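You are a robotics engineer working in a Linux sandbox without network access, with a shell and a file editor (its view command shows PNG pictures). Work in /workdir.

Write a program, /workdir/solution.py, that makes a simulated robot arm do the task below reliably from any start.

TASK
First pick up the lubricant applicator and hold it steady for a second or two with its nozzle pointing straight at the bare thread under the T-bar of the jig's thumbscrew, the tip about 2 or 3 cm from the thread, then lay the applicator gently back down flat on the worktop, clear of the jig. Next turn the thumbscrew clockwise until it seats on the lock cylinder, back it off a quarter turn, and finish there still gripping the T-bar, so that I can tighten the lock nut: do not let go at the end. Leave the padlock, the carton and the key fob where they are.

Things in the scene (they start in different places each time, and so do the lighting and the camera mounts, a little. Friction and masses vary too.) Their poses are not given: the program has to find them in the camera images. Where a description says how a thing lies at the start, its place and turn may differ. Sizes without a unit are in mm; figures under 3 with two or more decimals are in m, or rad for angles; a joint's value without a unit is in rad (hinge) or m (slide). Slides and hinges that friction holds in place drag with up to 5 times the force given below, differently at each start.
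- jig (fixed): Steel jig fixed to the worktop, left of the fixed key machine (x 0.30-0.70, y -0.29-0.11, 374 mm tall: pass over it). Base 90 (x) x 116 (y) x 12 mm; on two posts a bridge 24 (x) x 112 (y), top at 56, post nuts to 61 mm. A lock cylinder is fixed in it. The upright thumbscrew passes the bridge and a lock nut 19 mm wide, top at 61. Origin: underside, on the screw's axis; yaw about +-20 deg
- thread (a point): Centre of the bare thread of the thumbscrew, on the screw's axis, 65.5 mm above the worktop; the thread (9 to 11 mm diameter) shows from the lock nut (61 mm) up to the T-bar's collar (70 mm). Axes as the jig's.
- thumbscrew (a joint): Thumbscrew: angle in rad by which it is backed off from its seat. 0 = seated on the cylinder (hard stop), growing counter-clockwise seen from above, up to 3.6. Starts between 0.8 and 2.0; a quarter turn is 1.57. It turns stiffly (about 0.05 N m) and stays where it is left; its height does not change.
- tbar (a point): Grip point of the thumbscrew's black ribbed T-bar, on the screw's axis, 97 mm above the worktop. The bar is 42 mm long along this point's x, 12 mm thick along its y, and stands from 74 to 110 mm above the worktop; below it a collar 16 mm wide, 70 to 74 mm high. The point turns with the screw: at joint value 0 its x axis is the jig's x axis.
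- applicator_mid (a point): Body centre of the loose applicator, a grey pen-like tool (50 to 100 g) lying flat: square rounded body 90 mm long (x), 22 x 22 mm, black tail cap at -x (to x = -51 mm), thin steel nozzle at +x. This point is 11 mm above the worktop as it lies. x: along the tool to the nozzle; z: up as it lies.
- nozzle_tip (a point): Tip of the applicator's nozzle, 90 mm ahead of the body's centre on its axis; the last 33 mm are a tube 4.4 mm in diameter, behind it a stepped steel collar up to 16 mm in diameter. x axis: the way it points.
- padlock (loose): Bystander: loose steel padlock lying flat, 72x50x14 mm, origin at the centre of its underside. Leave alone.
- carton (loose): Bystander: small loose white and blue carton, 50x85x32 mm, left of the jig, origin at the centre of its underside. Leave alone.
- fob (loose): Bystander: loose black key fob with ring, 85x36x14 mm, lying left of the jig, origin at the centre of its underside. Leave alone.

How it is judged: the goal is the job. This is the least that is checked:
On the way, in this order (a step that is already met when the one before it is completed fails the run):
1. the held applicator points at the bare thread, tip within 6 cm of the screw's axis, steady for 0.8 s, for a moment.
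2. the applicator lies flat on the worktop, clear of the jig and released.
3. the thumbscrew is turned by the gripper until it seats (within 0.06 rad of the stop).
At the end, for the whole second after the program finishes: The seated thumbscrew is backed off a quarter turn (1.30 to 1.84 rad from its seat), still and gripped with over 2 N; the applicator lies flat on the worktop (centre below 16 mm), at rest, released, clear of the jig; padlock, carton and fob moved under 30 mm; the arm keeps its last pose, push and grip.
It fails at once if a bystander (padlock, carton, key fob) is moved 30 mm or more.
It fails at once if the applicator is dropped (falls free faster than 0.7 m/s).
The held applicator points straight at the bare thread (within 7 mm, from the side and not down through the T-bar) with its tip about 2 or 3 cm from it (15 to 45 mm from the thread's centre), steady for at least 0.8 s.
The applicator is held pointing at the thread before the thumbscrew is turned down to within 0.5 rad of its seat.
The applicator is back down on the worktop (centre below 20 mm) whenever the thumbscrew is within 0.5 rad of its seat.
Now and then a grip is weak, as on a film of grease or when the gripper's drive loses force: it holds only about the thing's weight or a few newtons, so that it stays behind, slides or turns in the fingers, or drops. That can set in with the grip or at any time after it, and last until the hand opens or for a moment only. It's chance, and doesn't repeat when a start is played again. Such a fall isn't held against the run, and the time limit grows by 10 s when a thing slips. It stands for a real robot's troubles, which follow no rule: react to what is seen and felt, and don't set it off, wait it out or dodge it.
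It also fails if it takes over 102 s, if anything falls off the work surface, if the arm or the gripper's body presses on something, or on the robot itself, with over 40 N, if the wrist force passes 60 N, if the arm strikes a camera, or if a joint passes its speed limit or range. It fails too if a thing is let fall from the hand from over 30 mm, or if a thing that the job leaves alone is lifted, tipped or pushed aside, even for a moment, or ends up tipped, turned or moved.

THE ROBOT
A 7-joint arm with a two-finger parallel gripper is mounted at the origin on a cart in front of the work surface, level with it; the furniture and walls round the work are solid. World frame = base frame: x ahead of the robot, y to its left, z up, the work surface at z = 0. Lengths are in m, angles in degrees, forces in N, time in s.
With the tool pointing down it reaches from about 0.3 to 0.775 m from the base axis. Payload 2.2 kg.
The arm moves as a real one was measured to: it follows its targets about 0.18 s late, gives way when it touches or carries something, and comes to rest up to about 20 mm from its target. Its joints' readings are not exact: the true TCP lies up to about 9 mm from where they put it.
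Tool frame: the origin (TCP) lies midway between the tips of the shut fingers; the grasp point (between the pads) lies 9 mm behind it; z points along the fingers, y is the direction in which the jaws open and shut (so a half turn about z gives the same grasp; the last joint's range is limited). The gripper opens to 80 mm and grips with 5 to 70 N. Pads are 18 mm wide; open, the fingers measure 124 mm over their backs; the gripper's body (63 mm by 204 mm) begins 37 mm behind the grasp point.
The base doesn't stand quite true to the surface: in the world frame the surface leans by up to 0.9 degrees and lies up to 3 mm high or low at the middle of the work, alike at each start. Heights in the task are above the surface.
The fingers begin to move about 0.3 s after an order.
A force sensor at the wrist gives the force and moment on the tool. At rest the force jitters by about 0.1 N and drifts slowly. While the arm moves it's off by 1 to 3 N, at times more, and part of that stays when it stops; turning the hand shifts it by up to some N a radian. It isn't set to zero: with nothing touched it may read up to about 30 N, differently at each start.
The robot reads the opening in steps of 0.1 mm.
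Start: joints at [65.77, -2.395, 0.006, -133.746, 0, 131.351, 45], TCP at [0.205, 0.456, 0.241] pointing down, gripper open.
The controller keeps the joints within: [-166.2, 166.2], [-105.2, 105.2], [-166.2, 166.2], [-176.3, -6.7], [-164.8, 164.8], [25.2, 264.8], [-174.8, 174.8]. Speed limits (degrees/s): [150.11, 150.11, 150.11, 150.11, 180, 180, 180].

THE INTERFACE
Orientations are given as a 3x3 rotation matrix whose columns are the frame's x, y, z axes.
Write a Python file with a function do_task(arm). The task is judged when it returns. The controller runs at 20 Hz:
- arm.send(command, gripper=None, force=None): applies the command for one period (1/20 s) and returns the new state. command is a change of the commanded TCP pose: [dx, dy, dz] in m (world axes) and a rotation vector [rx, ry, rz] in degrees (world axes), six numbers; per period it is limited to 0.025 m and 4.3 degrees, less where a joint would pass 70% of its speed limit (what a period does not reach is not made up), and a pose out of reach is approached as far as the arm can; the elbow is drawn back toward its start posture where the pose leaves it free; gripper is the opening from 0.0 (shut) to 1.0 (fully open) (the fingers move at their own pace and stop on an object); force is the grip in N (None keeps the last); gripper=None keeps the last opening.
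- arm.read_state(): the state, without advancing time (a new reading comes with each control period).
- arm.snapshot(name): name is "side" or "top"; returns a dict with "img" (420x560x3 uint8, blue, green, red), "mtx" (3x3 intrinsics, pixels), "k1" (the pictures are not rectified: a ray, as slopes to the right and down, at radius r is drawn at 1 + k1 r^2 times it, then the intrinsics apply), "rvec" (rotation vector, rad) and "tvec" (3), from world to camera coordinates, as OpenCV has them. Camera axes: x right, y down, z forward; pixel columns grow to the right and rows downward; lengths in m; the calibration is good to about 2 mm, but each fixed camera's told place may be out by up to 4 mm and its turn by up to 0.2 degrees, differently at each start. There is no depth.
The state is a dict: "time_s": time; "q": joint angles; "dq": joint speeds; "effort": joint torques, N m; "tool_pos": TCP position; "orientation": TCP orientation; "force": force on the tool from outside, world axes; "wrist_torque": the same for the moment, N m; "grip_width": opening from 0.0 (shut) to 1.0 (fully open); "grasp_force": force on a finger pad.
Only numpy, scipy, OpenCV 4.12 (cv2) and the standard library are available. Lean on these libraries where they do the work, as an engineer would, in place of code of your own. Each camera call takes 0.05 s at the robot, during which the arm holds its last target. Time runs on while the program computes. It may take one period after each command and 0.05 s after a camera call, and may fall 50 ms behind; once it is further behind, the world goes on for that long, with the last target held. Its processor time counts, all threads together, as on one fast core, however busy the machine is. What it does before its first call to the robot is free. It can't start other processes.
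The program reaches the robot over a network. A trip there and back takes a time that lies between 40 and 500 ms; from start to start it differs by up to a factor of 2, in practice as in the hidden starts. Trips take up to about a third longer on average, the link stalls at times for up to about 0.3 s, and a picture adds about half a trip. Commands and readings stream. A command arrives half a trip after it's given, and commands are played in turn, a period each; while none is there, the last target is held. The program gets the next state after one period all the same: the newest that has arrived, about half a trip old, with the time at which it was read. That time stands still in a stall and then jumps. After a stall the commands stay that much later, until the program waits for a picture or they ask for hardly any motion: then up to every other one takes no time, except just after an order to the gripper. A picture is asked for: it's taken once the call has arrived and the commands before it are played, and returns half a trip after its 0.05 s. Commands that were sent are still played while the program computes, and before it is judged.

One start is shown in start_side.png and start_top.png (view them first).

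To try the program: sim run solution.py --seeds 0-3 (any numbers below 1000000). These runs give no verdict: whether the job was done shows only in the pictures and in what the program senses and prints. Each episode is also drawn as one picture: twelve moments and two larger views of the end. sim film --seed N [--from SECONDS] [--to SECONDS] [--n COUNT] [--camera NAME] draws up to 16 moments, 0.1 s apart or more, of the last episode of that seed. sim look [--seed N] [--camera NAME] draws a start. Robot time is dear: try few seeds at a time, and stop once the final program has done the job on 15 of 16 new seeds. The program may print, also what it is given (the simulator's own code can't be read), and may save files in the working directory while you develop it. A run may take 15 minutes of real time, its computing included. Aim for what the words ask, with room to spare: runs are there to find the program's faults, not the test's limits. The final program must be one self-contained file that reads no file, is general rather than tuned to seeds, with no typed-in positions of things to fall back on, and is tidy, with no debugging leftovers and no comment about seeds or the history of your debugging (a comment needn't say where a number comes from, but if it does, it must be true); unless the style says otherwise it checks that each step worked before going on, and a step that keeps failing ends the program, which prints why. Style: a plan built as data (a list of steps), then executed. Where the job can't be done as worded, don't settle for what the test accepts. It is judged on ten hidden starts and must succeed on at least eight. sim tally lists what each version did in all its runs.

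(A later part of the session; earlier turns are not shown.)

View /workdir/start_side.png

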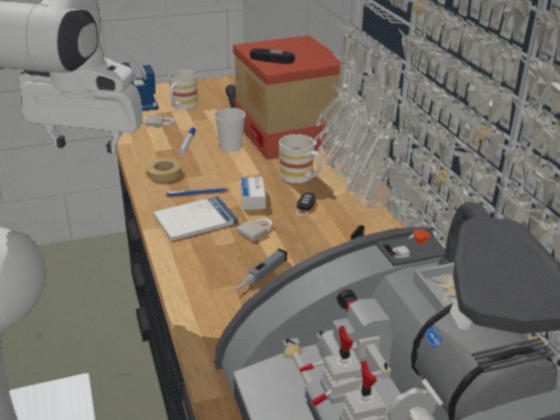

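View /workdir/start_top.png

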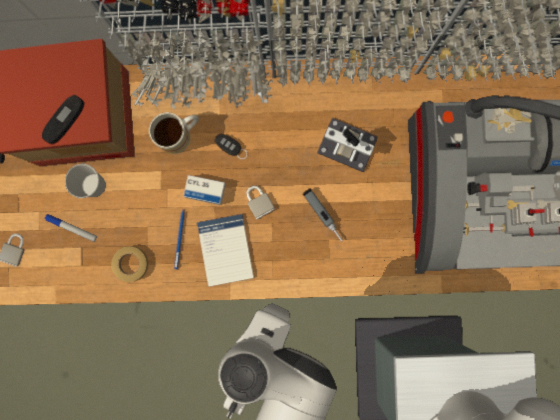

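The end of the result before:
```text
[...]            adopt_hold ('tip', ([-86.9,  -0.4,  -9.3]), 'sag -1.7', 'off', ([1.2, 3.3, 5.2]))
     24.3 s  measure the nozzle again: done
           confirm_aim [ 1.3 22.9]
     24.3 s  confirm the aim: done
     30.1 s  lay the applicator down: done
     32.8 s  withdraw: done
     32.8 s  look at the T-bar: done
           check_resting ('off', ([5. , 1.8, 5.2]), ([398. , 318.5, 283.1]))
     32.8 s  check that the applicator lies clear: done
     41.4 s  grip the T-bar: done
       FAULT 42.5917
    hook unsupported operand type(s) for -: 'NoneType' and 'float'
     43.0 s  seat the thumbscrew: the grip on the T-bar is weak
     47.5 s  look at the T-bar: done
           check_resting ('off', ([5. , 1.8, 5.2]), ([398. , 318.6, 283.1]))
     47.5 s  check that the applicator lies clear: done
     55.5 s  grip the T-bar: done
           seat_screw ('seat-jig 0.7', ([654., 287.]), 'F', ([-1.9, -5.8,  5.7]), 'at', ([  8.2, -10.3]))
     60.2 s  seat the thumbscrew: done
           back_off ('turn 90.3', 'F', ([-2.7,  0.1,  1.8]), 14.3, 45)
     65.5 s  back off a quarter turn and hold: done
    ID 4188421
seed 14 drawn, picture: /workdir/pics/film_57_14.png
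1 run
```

```bash
cd /workdir; wc -l solution.py; awk 'length>120' solution.py; sed -n '/^# -* motion/,$p' solution.py | head -420
```

```bash
cd /workdir; sed -n '/^# -* motion/,$p' solution.py | tail -n +421; sed -n 1,60p solution.py
```

View /workdir/pics/film_54_40.png

```text
1033 solution.py
                best = (room - cost, room, (Grasp(pose, opening, facing, lean), Hold(centre + (TIP - shift) * axis, axis)))
        for x, y, yaw in product(np.arange(0.36, 0.53, 0.02), np.arange(0.20, 0.43, 0.02), np.radians(range(-15, 180, 15))):
# ---------------------------------------------------------------- motion

class Robot:
    """Smooth motion of the arm, with feedback against the friction in its joints."""

    LAG = 7             # periods from a command to the reading that shows it
    GAIN = 0.08         # share of the tracking error taken up in a period
    FLIP = np.diag([1.0, -1.0, -1.0])

    def __init__(self, arm):
        self.arm = arm
        self.state = arm.read_state()
        self.offset = np.zeros(3)       # the arm's reading of a place less the cameras'
        self.bias = np.zeros(6)         # added to the planned pose to make the arm reach it
        self.pose = np.zeros(6)
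        self.pose = self.measured()
        self.sent = self.pose.copy()
        self.planned = deque([self.pose] * self.LAG, self.LAG)
        self.recent = deque([self.state], 5)
        self.rest_force = self.state["force"]

    def measured(self):
        angles = Rotation.from_matrix(self.state["orientation"] @ self.FLIP).as_euler("ZXY")
        angles[0] = self.pose[3] + wrap(angles[0] - self.pose[3])
        return np.r_[self.state["tool_pos"] - self.offset, angles]

    def mean(self, key):
        return np.mean([state[key] for state in self.recent], axis=0)

    @property
    def width(self):
        return self.state["grip_width"] * FULL_OPENING

    def set_offset(self, offset):
        """Change the offset without moving the arm."""
        self.pose = self.pose + np.r_[self.offset - offset, 0, 0, 0]
        self.planned.extend([self.pose] * self.LAG)
        self.offset = offset

    def step(self, pose=None, opening=None, force=None):
        if pose is not None:
            self.pose = np.array(pose, float)
        command = self.pose + self.bias + np.r_[self.offset, 0, 0, 0]
        turn = Rotation.from_matrix(attitude(command) @ attitude(self.sent).T).as_rotvec(degrees=True)
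        self.state = self.arm.send(np.r_[command[:3] - self.sent[:3], turn],
                                   None if opening is None else opening / FULL_OPENING, force)
        self.sent = command
        self.planned.append(self.pose)
        if self.state["time_s"] > self.recent[-1]["time_s"]:
            self.recent.append(self.state)

    def wait(self, seconds):
        for _ in range(round(seconds / PERIOD)):
            self.step()

    def correct(self, lever=np.zeros(3)):
        """Take up some of the error in attitude and in the place of a point fixed to the hand,
        leaving out the lag along the direction of travel. Returns the error in place."""
        if np.linalg.norm((self.mean("force") - self.rest_force)[:2]) > 20:
            self.bias[:3] = 0
            raise StepFailed("the hand is pressing sideways on something")
        due, now = self.planned[0], self.measured()
        error = due[:3] - now[:3] + (attitude(due) - attitude(now)) @ lever
        travel = self.pose[:3] - due[:3]
        sideways = error - travel * (travel @ error) / (travel @ travel + 0.001 ** 2)
        self.bias[:3] = np.clip(self.bias[:3] + self.GAIN * sideways, -0.025, 0.025)
        if np.allclose(self.pose[3:], due[3:], atol=0.01):
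            twist = dead_band(due[3:] - now[3:], np.array([0, 0.012, 0.012]))
            self.bias[3:] = np.clip(self.bias[3:] + self.GAIN * twist, -0.1, 0.1)
        return error

    def path(self, waypoints, speed, turn_rate=1.1):
        """One pose a period through the waypoints, with start, corners and stop rounded."""
        points = np.array([self.pose, *waypoints])
        legs = np.diff(points, axis=0)
        seconds = np.maximum(np.linalg.norm(legs[:, :3], axis=1) / speed,
                             np.linalg.norm(legs[:, 3:], axis=1) / turn_rate)
        knots = np.r_[0, np.cumsum(seconds + 1e-6)]
        times = np.arange(-4 * PERIOD, knots[-1] + 5 * PERIOD, PERIOD)
        poses = np.stack([np.interp(times, knots, column) for column in points.T], 1)
        return uniform_filter1d(poses, 9, axis=0, mode="nearest")

    def move(self, *waypoints, speed=0.24):
        for pose in self.path(waypoints, speed):
            self.bias[:3] *= 0.95
            self.step(pose)

    def creep(self, goal, speed, lever=np.zeros(3)):
        for pose in self.path([goal], speed):
            self.correct(lever)
            self.step(pose)

    def settle(self, tolerance, seconds, lever=np.zeros(3)):
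        """Correct until the hand is within tolerance; says whether it got there."""
        good = 0
        for _ in range(round(seconds / PERIOD)):
            error = self.correct(lever)
            self.step()
            arrived = np.allclose(self.planned[0], self.pose)
            good = good + 1 if arrived and np.all(abs(error) < tolerance) else 0
            if good == 3:
                return True
        return False

    def lower_to_touch(self, lowest, speed, force):
        """Go down until something stops the hand, then ease off.
        Returns the pose there, or None if nothing did above `lowest`."""
        free = self.mean("force")[2]
        while self.measured()[2] > lowest and self.pose[2] > lowest - 0.03:
            self.correct()
            self.step(raised(self.pose, -speed * PERIOD))
            before, now = self.recent[-2], self.recent[-1]
            pushed = min(before["force"][2], now["force"][2]) > free + force
            sunk = before["tool_pos"][2] - now["tool_pos"][2]
            if pushed and sunk < 0.5 * speed * (now["time_s"] - before["time_s"]):
                touch = self.measured()
                self.bias[:3] *= [0.4, 0.4, 0]
                self.step(raised(self.pose, touch[2] - self.pose[2]))
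                self.planned.extend([self.pose] * self.LAG)
                return touch
        return None

    def grip(self, opening, force):
        """Order an opening and wait until the fingers have stopped."""
        ordered = self.state["time_s"]
        self.step(opening=opening, force=force)
        for _ in range(60):
            self.step()
            steady = np.ptp([state["grip_width"] for state in self.recent]) * FULL_OPENING < 0.0003
            if steady and self.recent[0]["time_s"] > ordered + 0.6:
                break


# ---------------------------------------------------------------- the job

Grasp = namedtuple("Grasp", "pose opening facing lean")     # facing: +1 if the nozzle is at the hand's +x
Hold = namedtuple("Hold", "tip axis")                       # the nozzle, in the hand's axes

APPLICATOR_FORCE, BAR_FORCE = 35.0, 40.0
STANDOFF = 0.025                # from the nozzle's tip to the thread's centre
APPROACH = 0.075                # the same, where the nozzle is last sighted on the way in
AIM_SECONDS = 1.6
AIM_HEADINGS = np.radians([-20, -28, -36, -44])     # the first lies square to the side camera
LEAN_BACK = np.radians(10)      # leaning the hand toward the tail shows the nozzle to the top camera
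LEAN_RANGE = np.radians([-19, 32])      # leans with which the hand can hold the applicator level
CARRY_HEIGHT = 0.055
ROOM = 0.022                    # clearance that covers the errors of arm and cameras
WALL_ROOM = 0.014               # the same, once the hand is guided by the T-bar
BAR_DEPTH = 0.018               # how far the fingers reach down the T-bar
BAR_OPENING = 0.050
SEATING_TORQUE = 0.3            # N m more than it takes to turn the screw
WRIST_SENSOR = 0.219            # from the TCP up to the force sensor


def fingertip_drop(angles, opening):
    """How far the lowest corner of the fingertips lies below the TCP."""
    return (opening / 2 + 0.010) * abs(np.sin(angles[1])) + 0.009 * abs(np.sin(angles[2]))


def bar_width(lean):
    """The opening of jaws that lean about the T-bar."""
    return BAR_THICKNESS * np.cos(lean) + BAR_DEPTH * np.sin(lean)


class Job:
    """What is known of the scene, and the steps that the plan is made of."""

    def __init__(self, arm):
        self.arm = arm
        self.robot = Robot(arm)
        self.home = self.robot.pose.copy()
        self.side_shift = None
        self.jig = self.applicator = self.obstacles = None
        self.grasp = self.hold = None
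        self.aim_heading = self.viewing_pose = self.aimed_pose = None
        self.picked = self.released = None
        self.offset_clues = {}
        self.aimed = False
        self.turning_pose = self.free_force = self.seat_yaw = None

    # -- helpers

    def clearance(self, pose, opening, hold=None):
        room = self.obstacles.hand_clearance(pose, opening)
        if hold is not None:
            axes = attitude(pose)
            axis = axes @ hold.axis
            centre = pose[:3] + axes @ hold.tip - TIP * axis
            room = min(room, self.obstacles.applicator_clearance(centre, np.arctan2(axis[1], axis[0])))
        return room

    def travel(self, goal, opening=BODY_WIDTH):
        """Go to `goal` by the lowest route that is clear, swinging away from the machine if need be."""
        start = self.robot.pose
        wanted = min(ROOM + 0.005, *(self.clearance(end, opening, self.hold) - 0.002 for end in (start, goal)))
        for height, least_y in product((CARRY_HEIGHT, 0.08, 0.11, 0.15), (0.0, 0.25)):
            up, over = (np.maximum(end, np.r_[-np.inf, -np.inf, height, [-np.inf] * 3]) for end in (start, goal))
            out, back = (np.r_[end[0], max(end[1], least_y), end[2:]] for end in (up, over))
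            if all(self.clearance(pose, opening, self.hold) > wanted for pose in np.linspace(out, back, 14)):
                break
        self.robot.move(up, out, back, over, goal)

    def require_held(self):
        require(0.016 < self.robot.width < 0.032, "the applicator is not in the fingers")
        require(self.robot.mean("grasp_force") > APPLICATOR_FORCE / 2, "the grip on the applicator is weak")

    def update_offset(self, **clues):
        """Each clue is (direction, the arm's horizontal offset along it)."""
        self.offset_clues.update(clues)
        rows = [direction[:2] for direction, _ in self.offset_clues.values()] + list(0.25 * np.eye(2))
        values = [value for _, value in self.offset_clues.values()] + [0, 0]
        offset = np.linalg.lstsq(np.array(rows), np.array(values), rcond=None)[0]
        self.robot.set_offset(np.r_[np.clip(offset, -0.015, 0.015), self.robot.offset[2]])

    def lies_clear(self):
        axis = rot_z(self.applicator[2])[:, 0]
        points = above(self.applicator, AXIS_HEIGHT) + np.linspace(TAIL, TIP, 15)[:, None] * axis
        return self.jig.base_distance(points).min() > 0.025

    def aiming_pose(self, heading, standoff):
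        angles = heading + (np.pi if self.grasp.facing < 0 else 0), 0, -self.grasp.facing * self.grasp.lean
        return pose_placing(self.hold.tip + standoff * self.hold.axis, above(self.jig.xy, THREAD_HEIGHT), angles)

    def aim_error(self, pose):
        """How far the nozzle's line misses the thread, and how far ahead of the tip that lies."""
        to_thread = (above(self.jig.xy, THREAD_HEIGHT) - pose[:3]) @ attitude(pose) - self.hold.tip
        return np.linalg.norm(np.cross(to_thread, self.hold.axis)), to_thread @ self.hold.axis

    # -- planning

    def plan_grasp(self):
        """The plainest grasp that leaves the hand room: it may shift along the body, lean,
        roll about it, or come askew so that closing the jaws swings the applicator round."""
        heading = self.applicator[2]
        turn = (heading - AIM_HEADINGS[0]) % (2 * np.pi)
        facing = 1 if turn < np.pi else -1
        yaw = AIM_HEADINGS[0] + turn % np.pi
        options = sorted(
            (0.12 * abs(shift) + 0.012 * abs(lean - LEAN_BACK) + 0.022 * abs(roll) + 0.020 * abs(skew)
             + 0.2 * (0.019 - gap), shift, lean, roll, skew, gap)
            for shift, lean, roll, skew, gap in product(
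                (0, 0.013, -0.013, 0.025, -0.025), LEAN_BACK + np.radians([0, 12, -10, -22]),
                np.radians([0, 9, -9, 17, -17]), np.radians([0, 14, -14, 28, -28]), (0.019, 0.014)))
        best = (-np.inf, 0, None)
        for cost, shift, lean, roll, skew, gap in options:
            if ROOM - cost <= best[0]:
                break
            opening = 2 * gap + BODY_WIDTH / np.cos(skew) + 0.018 * abs(np.tan(skew))
            angles = yaw + skew, roll, -facing * lean
            middle = above(self.applicator, AXIS_HEIGHT) + shift * rot_z(heading)[:, 0]
            height = max(fingertip_drop(angles, opening), 0.005)
            pose = pose_placing((AXIS_HEIGHT - height) * UP, middle, angles)
            if height + attitude(pose)[2] @ UP * 0.046 - abs(attitude(pose)[2]) @ [0.0315, 0.102, 0] < 0.010:
                continue
            room = min(ROOM, self.obstacles.hand_clearance(pose, opening))
            if skew:
                swung = middle - shift * rot_z(heading + skew)[:, 0]
                room = min(room, self.obstacles.applicator_clearance(swung, heading + skew) + 0.006)
            if room - cost > best[0]:
                centre = (middle - pose[:3]) @ attitude(pose)
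                axis = np.array([facing * np.cos(lean), 0, -np.sin(lean)])
                best = (room - cost, room, (Grasp(pose, opening, facing, lean), Hold(centre + (TIP - shift) * axis, axis)))
        require(best[1] > 0.003, "there is no room for the hand round the applicator")
        return best[2]

    def plan_aim(self):
        """Choose the side to point from, and where to show the nozzle to both cameras on the way."""
        self.aim_heading = max(AIM_HEADINGS, key=lambda heading: min(
            ROOM, self.clearance(self.aiming_pose(heading, STANDOFF), BODY_WIDTH)))
        angles = self.aiming_pose(self.aim_heading, STANDOFF)[3:]
        angles[2] = -self.grasp.facing * max(self.grasp.lean, 0.7 * LEAN_BACK)
        backdrops = [self.obstacles.backdrop(view) for view in (self.top, self.side)]

        def merit(tip):
            pose = pose_placing(self.hold.tip, tip, angles)
            wood = min(backdrop(tip, attitude(pose) @ self.hold.axis) for backdrop in backdrops)
            room = self.clearance(pose, BODY_WIDTH, self.hold)
            return min(wood / 18, 1) + 3 * min(room / ROOM, 1) - np.linalg.norm(tip - above(self.jig.xy, 0.06))

        tips = [above((x, y), z) for x, y, z in product(
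            (0.42, 0.44, 0.46, 0.48), np.arange(0.24, 0.37, 0.02), (0.06, 0.085, 0.11))]
        self.viewing_pose = pose_placing(self.hold.tip, max(tips, key=merit), angles)

    def plan_resting_pose(self):
        """A free place for the applicator nearby. Once the aiming is done, it is turned well away
        from that direction, so that seeing it there tells the rest of the arm's offset."""
        start = self.robot.pose
        centre = self.hold.tip - TIP * self.hold.axis
        options = []
        for x, y, yaw in product(np.arange(0.36, 0.53, 0.02), np.arange(0.20, 0.43, 0.02), np.radians(range(-15, 180, 15))):
            angles = yaw, 0, -self.grasp.facing * self.grasp.lean
            reach = self.grasp.facing * np.cos(yaw)
            if x + min(TIP * reach, TAIL * reach) > FRONT_EDGE + 0.035:
                cost = (0.02 * np.hypot(x - start[0], y - start[1]) + 0.001 * abs(yaw - start[3])
                        + 0.02 * self.aimed * max(0, 0.8 - abs(np.sin(yaw - AIM_HEADINGS[0]))))
                options.append((cost, x, y, angles))
        best = (-np.inf, None)
        for cost, x, y, angles in sorted(options):
            if 0.04 - cost <= best[0]:
                break
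            place = above((x, y), AXIS_HEIGHT)
            heading = angles[0] + (np.pi if self.grasp.facing < 0 else 0)
            room = min(0.04, self.obstacles.applicator_clearance(place, heading) - 0.01)
            if room - cost > best[0]:
                pose = pose_placing(centre, place, angles)
                room = min(room, self.obstacles.hand_clearance(pose, 0.05) + 0.01)
                best = max(best, (room - cost, pose), key=lambda option: option[0])
        return best[1]

    # -- steps with the applicator

    def look(self):
        self.top = View(self.arm.snapshot("top"))
        if self.side_shift is None:
            shot = self.arm.snapshot("side")
            self.side_shift = side_camera_shift(self.top, View(shot))
            self.side = View(shot, self.side_shift)
        self.jig = Jig(self.top)
        self.applicator = find_applicator(self.top, self.jig)
        self.obstacles = Obstacles(self.top, self.jig, self.applicator)

    def pick_up(self):
        robot = self.robot
        self.grasp, hold = self.plan_grasp()
        pose, opening = self.grasp.pose, self.grasp.opening
        robot.step(opening=opening, force=APPLICATOR_FORCE)
        self.travel(raised(pose, 0.04), opening)
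        robot.settle(0.003, 2.5)
        touch = robot.lower_to_touch(pose[2] - 0.02, 0.022, 2.5)
        require(touch is not None, "the fingers did not find the worktop")
        height = touch[2] - worktop(*touch[:2]) - fingertip_drop(touch[3:], opening)
        require(height + robot.offset[2] < 0.015, "the fingers came down on something")
        robot.set_offset(robot.offset + height * UP)
        robot.bias[2] = 0.002
        robot.creep(pose, 0.02)
        robot.settle(np.array([0.004, 0.004, 0.0015]), 1.5)
        robot.grip(0, APPLICATOR_FORCE)
        self.require_held()
        now = robot.measured()
        axis = rot_z(self.applicator[2])[:, 0]
        centre = now[:3] + attitude(now) @ (hold.tip - TIP * hold.axis)
        self.picked = axis, (centre + robot.offset - above(self.applicator, AXIS_HEIGHT)) @ axis
        self.hold = Hold(hold.tip + (worktop(*now[:2]) + AXIS_HEIGHT - centre[2]) * UP, hold.axis)
        robot.move(raised(pose, CARRY_HEIGHT - pose[2]), speed=0.12)
        robot.wait(0.3)
        self.require_held()

    def photograph_nozzle(self):
        """Both pictures, and the nozzle's tip and axis and the jaws' axis as the arm has them."""
        self.robot.wait(0.5)
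        top, side = View(self.arm.snapshot("top")), View(self.arm.snapshot("side"), self.side_shift)
        self.robot.wait(0.15)
        self.require_held()
        now = self.robot.measured()
        axes = attitude(now)
        return top, side, now[:3] + axes @ self.hold.tip, axes @ self.hold.axis, axes[:, 1]

    def see_nozzle(self):
        """Go to the viewing pose and find the nozzle, which may have swung about the jaws' axis."""
        self.travel(self.viewing_pose)
        top, side, tip, axis, jaw_axis = self.photograph_nozzle()
        pads = self.robot.measured()[:3] + PAD_DEPTH * attitude(self.robot.measured())[:, 2]
        for angle in np.radians([0, 12, -12, 24, -24]):
            swing = Rotation.from_rotvec(angle * jaw_axis)
            with suppress(StepFailed):
                return find_nozzle(top, side, pads + swing.apply(tip - pads), swing.apply(axis), jaw_axis)
        raise StepFailed("the nozzle is not where the hand should hold it")

    def nozzle_drift(self):
        """How far the tip is seen from where the arm has it, as far as the cameras can tell here."""
        top, side, tip, axis, jaw_axis = self.photograph_nozzle()
        drift = np.zeros(3)
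        with suppress(StepFailed):
            ray, _ = sight_tip(top, tip, axis, 0.024)
            drift = top.eye + ray * (tip[2] - top.eye[2]) / ray[2] - tip
            if self.obstacles.backdrop(side)(tip, axis) > 8:
                drift = find_nozzle(top, side, tip, axis, jaw_axis)[0] - tip
        drift -= axis * (drift @ axis)
        return drift if np.linalg.norm(drift) < 0.006 else np.zeros(3)

    def adopt_hold(self, tip, direction):
        now = self.robot.measured()
        self.hold = Hold((tip - now[:3]) @ attitude(now), direction @ attitude(now))
        lean = -np.arcsin(self.hold.axis[2])
        if abs(lean - self.grasp.lean) > np.radians(6):
            self.grasp = self.grasp._replace(lean=np.clip(lean, *LEAN_RANGE))
        require(LEAN_RANGE[0] < lean < LEAN_RANGE[1], "the applicator has turned in the fingers")

    def measure_nozzle(self):
        self.plan_aim()
        tip, direction = self.see_nozzle()
        require(self.robot.width < BODY_WIDTH + 0.0008, "the applicator is askew in the fingers")
        now = self.robot.measured()
        axes = attitude(now)
        error = now[:3] + self.robot.offset + axes @ self.hold.tip - tip
        ahead = rot_z(self.aim_heading)[:, 0]
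        # A grip that is off along the body shows alike here and at the pick-up, and so drops out.
        self.update_offset(held_across=(axes[:, 1], error[:2] @ axes[:2, 1]),
                           held_along=(0.5 * (ahead - self.picked[0]), 0.5 * (error @ ahead - self.picked[1])))
        self.adopt_hold(tip, direction)

    def aim(self):
        robot = self.robot
        lever = self.hold.tip + STANDOFF * self.hold.axis
        self.travel(self.aiming_pose(self.aim_heading, APPROACH + 0.012))
        robot.creep(self.aiming_pose(self.aim_heading, APPROACH), 0.03, lever)
        drift = np.r_[self.nozzle_drift(), 0, 0, 0]
        robot.creep(self.aiming_pose(self.aim_heading, STANDOFF) - drift, 0.035, lever)
        robot.settle(np.array([0.0025, 0.0012, 0.0012]), 5, lever)
        robot.wait(0.4)
        poses = []
        for _ in range(round(AIM_SECONDS / PERIOD)):
            robot.step()
            poses.append(robot.measured())
        self.aimed_pose = np.mean(poses, axis=0) + drift
        robot.move(self.aiming_pose(self.aim_heading, STANDOFF + 0.035), speed=0.1)
        self.require_held()
        require(np.ptp(poses, axis=0)[:3].max() < 0.002, "the hand was not steady")

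    def review_hold(self):
```

```text
        self.adopt_hold(*self.see_nozzle())

    def confirm_aim(self):
        miss, distance = self.aim_error(self.aimed_pose)
        require(miss < 0.0045 and abs(distance - STANDOFF) < 0.008,
                f"the nozzle was {miss * 1000:.0f} mm off the thread, {distance * 1000:.0f} mm from it")
        self.aimed = True

    def lay_down(self):
        robot = self.robot
        pose = self.plan_resting_pose()
        self.travel(raised(pose, 0.03))
        robot.settle(0.004, 1.0)
        if robot.width > 0.01:
            touch = robot.lower_to_touch(pose[2] - 0.015, 0.018, 2.0)
            if touch is not None and touch[2] > pose[2] + 0.007:
                # It hangs low or aslant: let it slide and swing flat in a loose grip.
                robot.step(force=5)
                robot.creep(pose, 0.018)
                robot.wait(0.4)
            robot.wait(0.2)
            now = robot.measured()
            self.released = now[:3] + robot.offset + attitude(now) @ (self.hold.tip - TIP * self.hold.axis) * [1, 1, 0]
        self.hold = None
        robot.grip(0.05, 20)
        require(robot.width > 0.04, "the fingers did not open")

    def withdraw(self):
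        self.robot.move(raised(self.robot.pose, 0.045), speed=0.15)
        self.travel(self.home, self.robot.width)
        self.robot.wait(0.2)

    def check_resting(self):
        released, self.released = self.released, None
        require(self.lies_clear(), "the applicator does not lie clear of the jig")
        if released is not None:
            across = rot_z(self.applicator[2])[:, 1]
            error = (released - above(self.applicator, 0)) @ across
            if abs(error) < 0.018:
                self.update_offset(laid_across=(across, error))

    # -- steps with the thumbscrew

    def bar_pose(self, yaw, lean):
        """The hand on the T-bar, leaning about the bar toward its +y side. The tip of the finger
        on that side stays at one place on the bar; the other pad bears on the bar's top edge."""
        fingertip = above(self.jig.xy, BAR_TOP - BAR_DEPTH) + BAR_THICKNESS / 2 * rot_z(yaw)[:, 1]
        return pose_placing((0, bar_width(lean) / 2, 0), fingertip, (yaw, -lean, 0))

    def plan_turn(self):
        """For each yaw of the bar, the least lean that keeps the hand off the machine and the rack."""
        yaws = self.jig.yaw + np.arange(-0.4, 2.4, 0.1)
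        leans = [max(np.radians(range(0, 33, 2)), key=lambda lean: min(
            WALL_ROOM, self.obstacles.hand_clearance(self.bar_pose(yaw, lean), 0, walls_only=True))) for yaw in yaws]
        leans = uniform_filter1d(maximum_filter1d(leans, 5), 5)
        leans[:7] = leans[:7].max()     # a change of lean would mask the feel of the seat
        self.turning_pose = lambda yaw: self.bar_pose(yaw, np.interp(yaw, yaws, leans))

    def bar_yaw(self):
        return self.robot.measured()[3]

    def bar_torque(self):
        lever = WRIST_SENSOR * attitude(self.robot.pose)[:, 2]
        return (self.robot.mean("wrist_torque") + np.cross(lever, self.robot.mean("force") - self.free_force))[2]

    def require_bar(self):
        width = self.robot.mean("grip_width") * FULL_OPENING
        require(BAR_THICKNESS - 0.004 < width < bar_width(abs(self.robot.measured()[4])) + 0.004,
                "the T-bar is not square in the fingers")
        require(self.robot.mean("grasp_force") > BAR_FORCE / 4, "the grip on the T-bar is weak")

    def give_way(self, pose):
        """Step to `pose`, letting the screw's axis guide the hand."""
        push = dead_band(self.robot.mean("force") - self.free_force, 3.0)
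        self.robot.bias[:3] += np.clip(0.0005 * push, -0.01, 0.01) * PERIOD
        self.robot.step(pose)

    def turn_bar(self, end):
        yaws = np.linspace(self.robot.pose[3], end, 20)
        for pose in self.robot.path([self.turning_pose(yaw) for yaw in yaws], 0.05, 0.55):
            self.give_way(pose)
            self.require_bar()

    def grip_bar(self):
        robot = self.robot
        self.plan_turn()
        pose = self.turning_pose(self.jig.bar_yaw)
        robot.step(opening=BAR_OPENING, force=BAR_FORCE)
        hover = raised(pose, 0.045)
        self.travel(hover + [-0.015, 0.01, 0, 0, 0, 0], BAR_OPENING)
        robot.creep(hover, 0.04)
        robot.settle(0.005, 1.0)
        require(robot.lower_to_touch(pose[2] + 0.012, 0.035, 6) is None, "the fingers came down on the T-bar")
        robot.creep(pose, 0.03)
        robot.settle(0.003, 1.5)
        self.free_force = robot.mean("force")
        robot.grip(0, BAR_FORCE)
        self.require_bar()

    def seat_screw(self):
        yaw = self.jig.yaw + 0.14
        if self.bar_yaw() < yaw + 0.1:      # the running torque must be felt while turning clockwise
            self.turn_bar(yaw + 0.2)
        self.turn_bar(yaw)
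        running = self.bar_torque()
        while True:
            rise, short = self.bar_torque() - running, self.bar_yaw() - self.jig.yaw
            if rise > SEATING_TORQUE * (1 if short < 0.03 else 2):
                break
            self.require_bar()
            require(yaw > self.jig.yaw - 0.3, "the thumbscrew did not come to a stop")
            yaw -= 0.09 * PERIOD
            self.give_way(self.turning_pose(yaw))
        require(abs(short) < 0.12, "the thumbscrew did not stop at its seat")
        self.seat_yaw = self.bar_yaw()

    def back_off(self):
        robot = self.robot
        goal = self.seat_yaw + np.pi / 2
        self.turn_bar(goal)
        for _ in range(20):
            robot.bias[3] += 0.04 * (robot.planned[0][3] - self.bar_yaw())
            self.give_way(robot.pose)
        robot.wait(0.6)
        self.require_bar()
        require(abs(self.bar_yaw() - goal) < 0.1, "the thumbscrew is not a quarter turn from its seat")

    # -- recovery

    def start_afresh(self):
        """Put down or let go of what is in the hand, and clear the cameras' view."""
        if self.hold is not None and self.robot.width > 0.01:
            self.lay_down()
        else:
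            self.hold = None
            self.robot.grip(max(self.robot.width, BAR_OPENING), 20)
        self.released = None
        if self.obstacles is not None:
            self.withdraw()


# ---------------------------------------------------------------- the plan

def applicator_to_do(job):
    return not (job.aimed and job.lies_clear())


def aim_to_do(job):
    return not job.aimed


def seating_to_do(job):
    return job.seat_yaw is None


# A step runs if `needed`. After its n-th failure the plan goes on from the n-th step named in
# `retries`, emptying the hand first if that is a step that looks; with none left, it ends.
Step = namedtuple("Step", "name action retries needed", defaults=[lambda job: True])
LOOK, AIM, LOOK_AGAIN = "look at the bench", "point at the thread", "look at the T-bar"
PLAN = [
    Step(LOOK, Job.look, [LOOK] * 2),
    Step("pick up the applicator", Job.pick_up, [LOOK] * 3, applicator_to_do),
    Step("measure the nozzle in the hand", Job.measure_nozzle, [LOOK] * 2, aim_to_do),
    Step(AIM, Job.aim, [LOOK] * 2, aim_to_do),
    Step("measure the nozzle again", Job.review_hold, [LOOK] * 2, aim_to_do),
    Step("confirm the aim", Job.confirm_aim, [AIM, LOOK, AIM], aim_to_do),
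    Step("lay the applicator down", Job.lay_down, [LOOK] * 2, lambda job: job.hold is not None),
    Step("withdraw", Job.withdraw, []),
    Step(LOOK_AGAIN, Job.look, [LOOK_AGAIN] * 2),
    Step("check that the applicator lies clear", Job.check_resting, [LOOK] * 2),
    Step("grip the T-bar", Job.grip_bar, [LOOK_AGAIN] * 3),
    Step("seat the thumbscrew", Job.seat_screw, [LOOK_AGAIN] * 3, seating_to_do),
    Step("back off a quarter turn and hold", Job.back_off, [LOOK_AGAIN] * 3),
]


def do_task(arm):
    job = Job(arm)
    names = [step.name for step in PLAN]
    failures = Counter()
    index, afresh = 0, False
    while index < len(PLAN):
        step = PLAN[index]
        try:
            if afresh:
                job.start_afresh()
            if step.needed(job):
                step.action(job)
                print(f"{job.robot.state['time_s']:5.1f} s  {step.name}: done")
            index, afresh = index + 1, False
        except StepFailed as problem:
            print(f"{job.robot.state['time_s']:5.1f} s  {step.name}: {problem}")
            if failures[step.name] == len(step.retries):
                print(f"Giving up: '{step.name}' keeps failing: {problem}.")
                return
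            index = names.index(step.retries[failures[step.name]])
            afresh = PLAN[index].action is Job.look
            failures[step.name] += 1
"""Point the lubricant applicator at the jig's thread, lay it down, then seat the
thumbscrew, back it off a quarter turn and keep hold of it.

Units are m, rad, N and s. A pose is (x, y, z, yaw, roll, pitch) of the TCP, with the
tool pointing down at roll = pitch = 0. Poses are planned in the frame that the top camera
sees; Robot.offset converts them to the arm's own readings.
"""
from collections import Counter, deque, namedtuple
from contextlib import suppress
from itertools import product

import cv2
import numpy as np
from scipy.ndimage import distance_transform_edt, maximum_filter1d, uniform_filter1d
from scipy.optimize import least_squares
from scipy.spatial import KDTree
from scipy.spatial.transform import Rotation
from scipy.special import expit

PERIOD = 0.05
UP = np.array([0.0, 0.0, 1.0])

# The cell.
LEAN = np.array([0.013, 0.005])     # slope of the worktop, measured with the two cameras
LEVEL_AT = np.array([0.45, 0.35])   # where the worktop is at z = 0
FRONT_EDGE = 0.293                  # x of the worktop's front edge
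MACHINE_SIDE = 0.107                # y of the key machine's left side
RACK_FRONT = 0.750                  # x of the key rack's front
RACK_BULGE = (0.70, 0.44)           # x and least y of the bunches of keys that stand out from it
CARTON_HEIGHT, FLAT_THINGS_HEIGHT = 0.032, 0.014

# The applicator: radius of each section (from, to, radius) along its axis.
SECTIONS = ((-0.051, 0.045, 0.011), (0.045, 0.051, 0.008),
            (0.051, 0.057, 0.0055), (0.057, 0.090, 0.0022))
TAIL, TIP = -0.051, 0.090
BODY_WIDTH = 0.022
AXIS_HEIGHT = BODY_WIDTH / 2

# The thumbscrew.
THREAD_HEIGHT = 0.0655
BAR_TOP, BAR_LENGTH, BAR_THICKNESS = 0.110, 0.042, 0.012

# The gripper.
FULL_OPENING = 0.080
PAD_DEPTH = 0.009                   # from the TCP back to the middle of the pads


class StepFailed(Exception):
    """A step's check did not pass."""


def require(condition, problem):
    if not condition:
        raise StepFailed(problem)


# ---------------------------------------------------------------- geometry

def worktop(x, y):
    return LEAN[0] * (x - LEVEL_AT[0]) + LEAN[1] * (y - LEVEL_AT[1])
```

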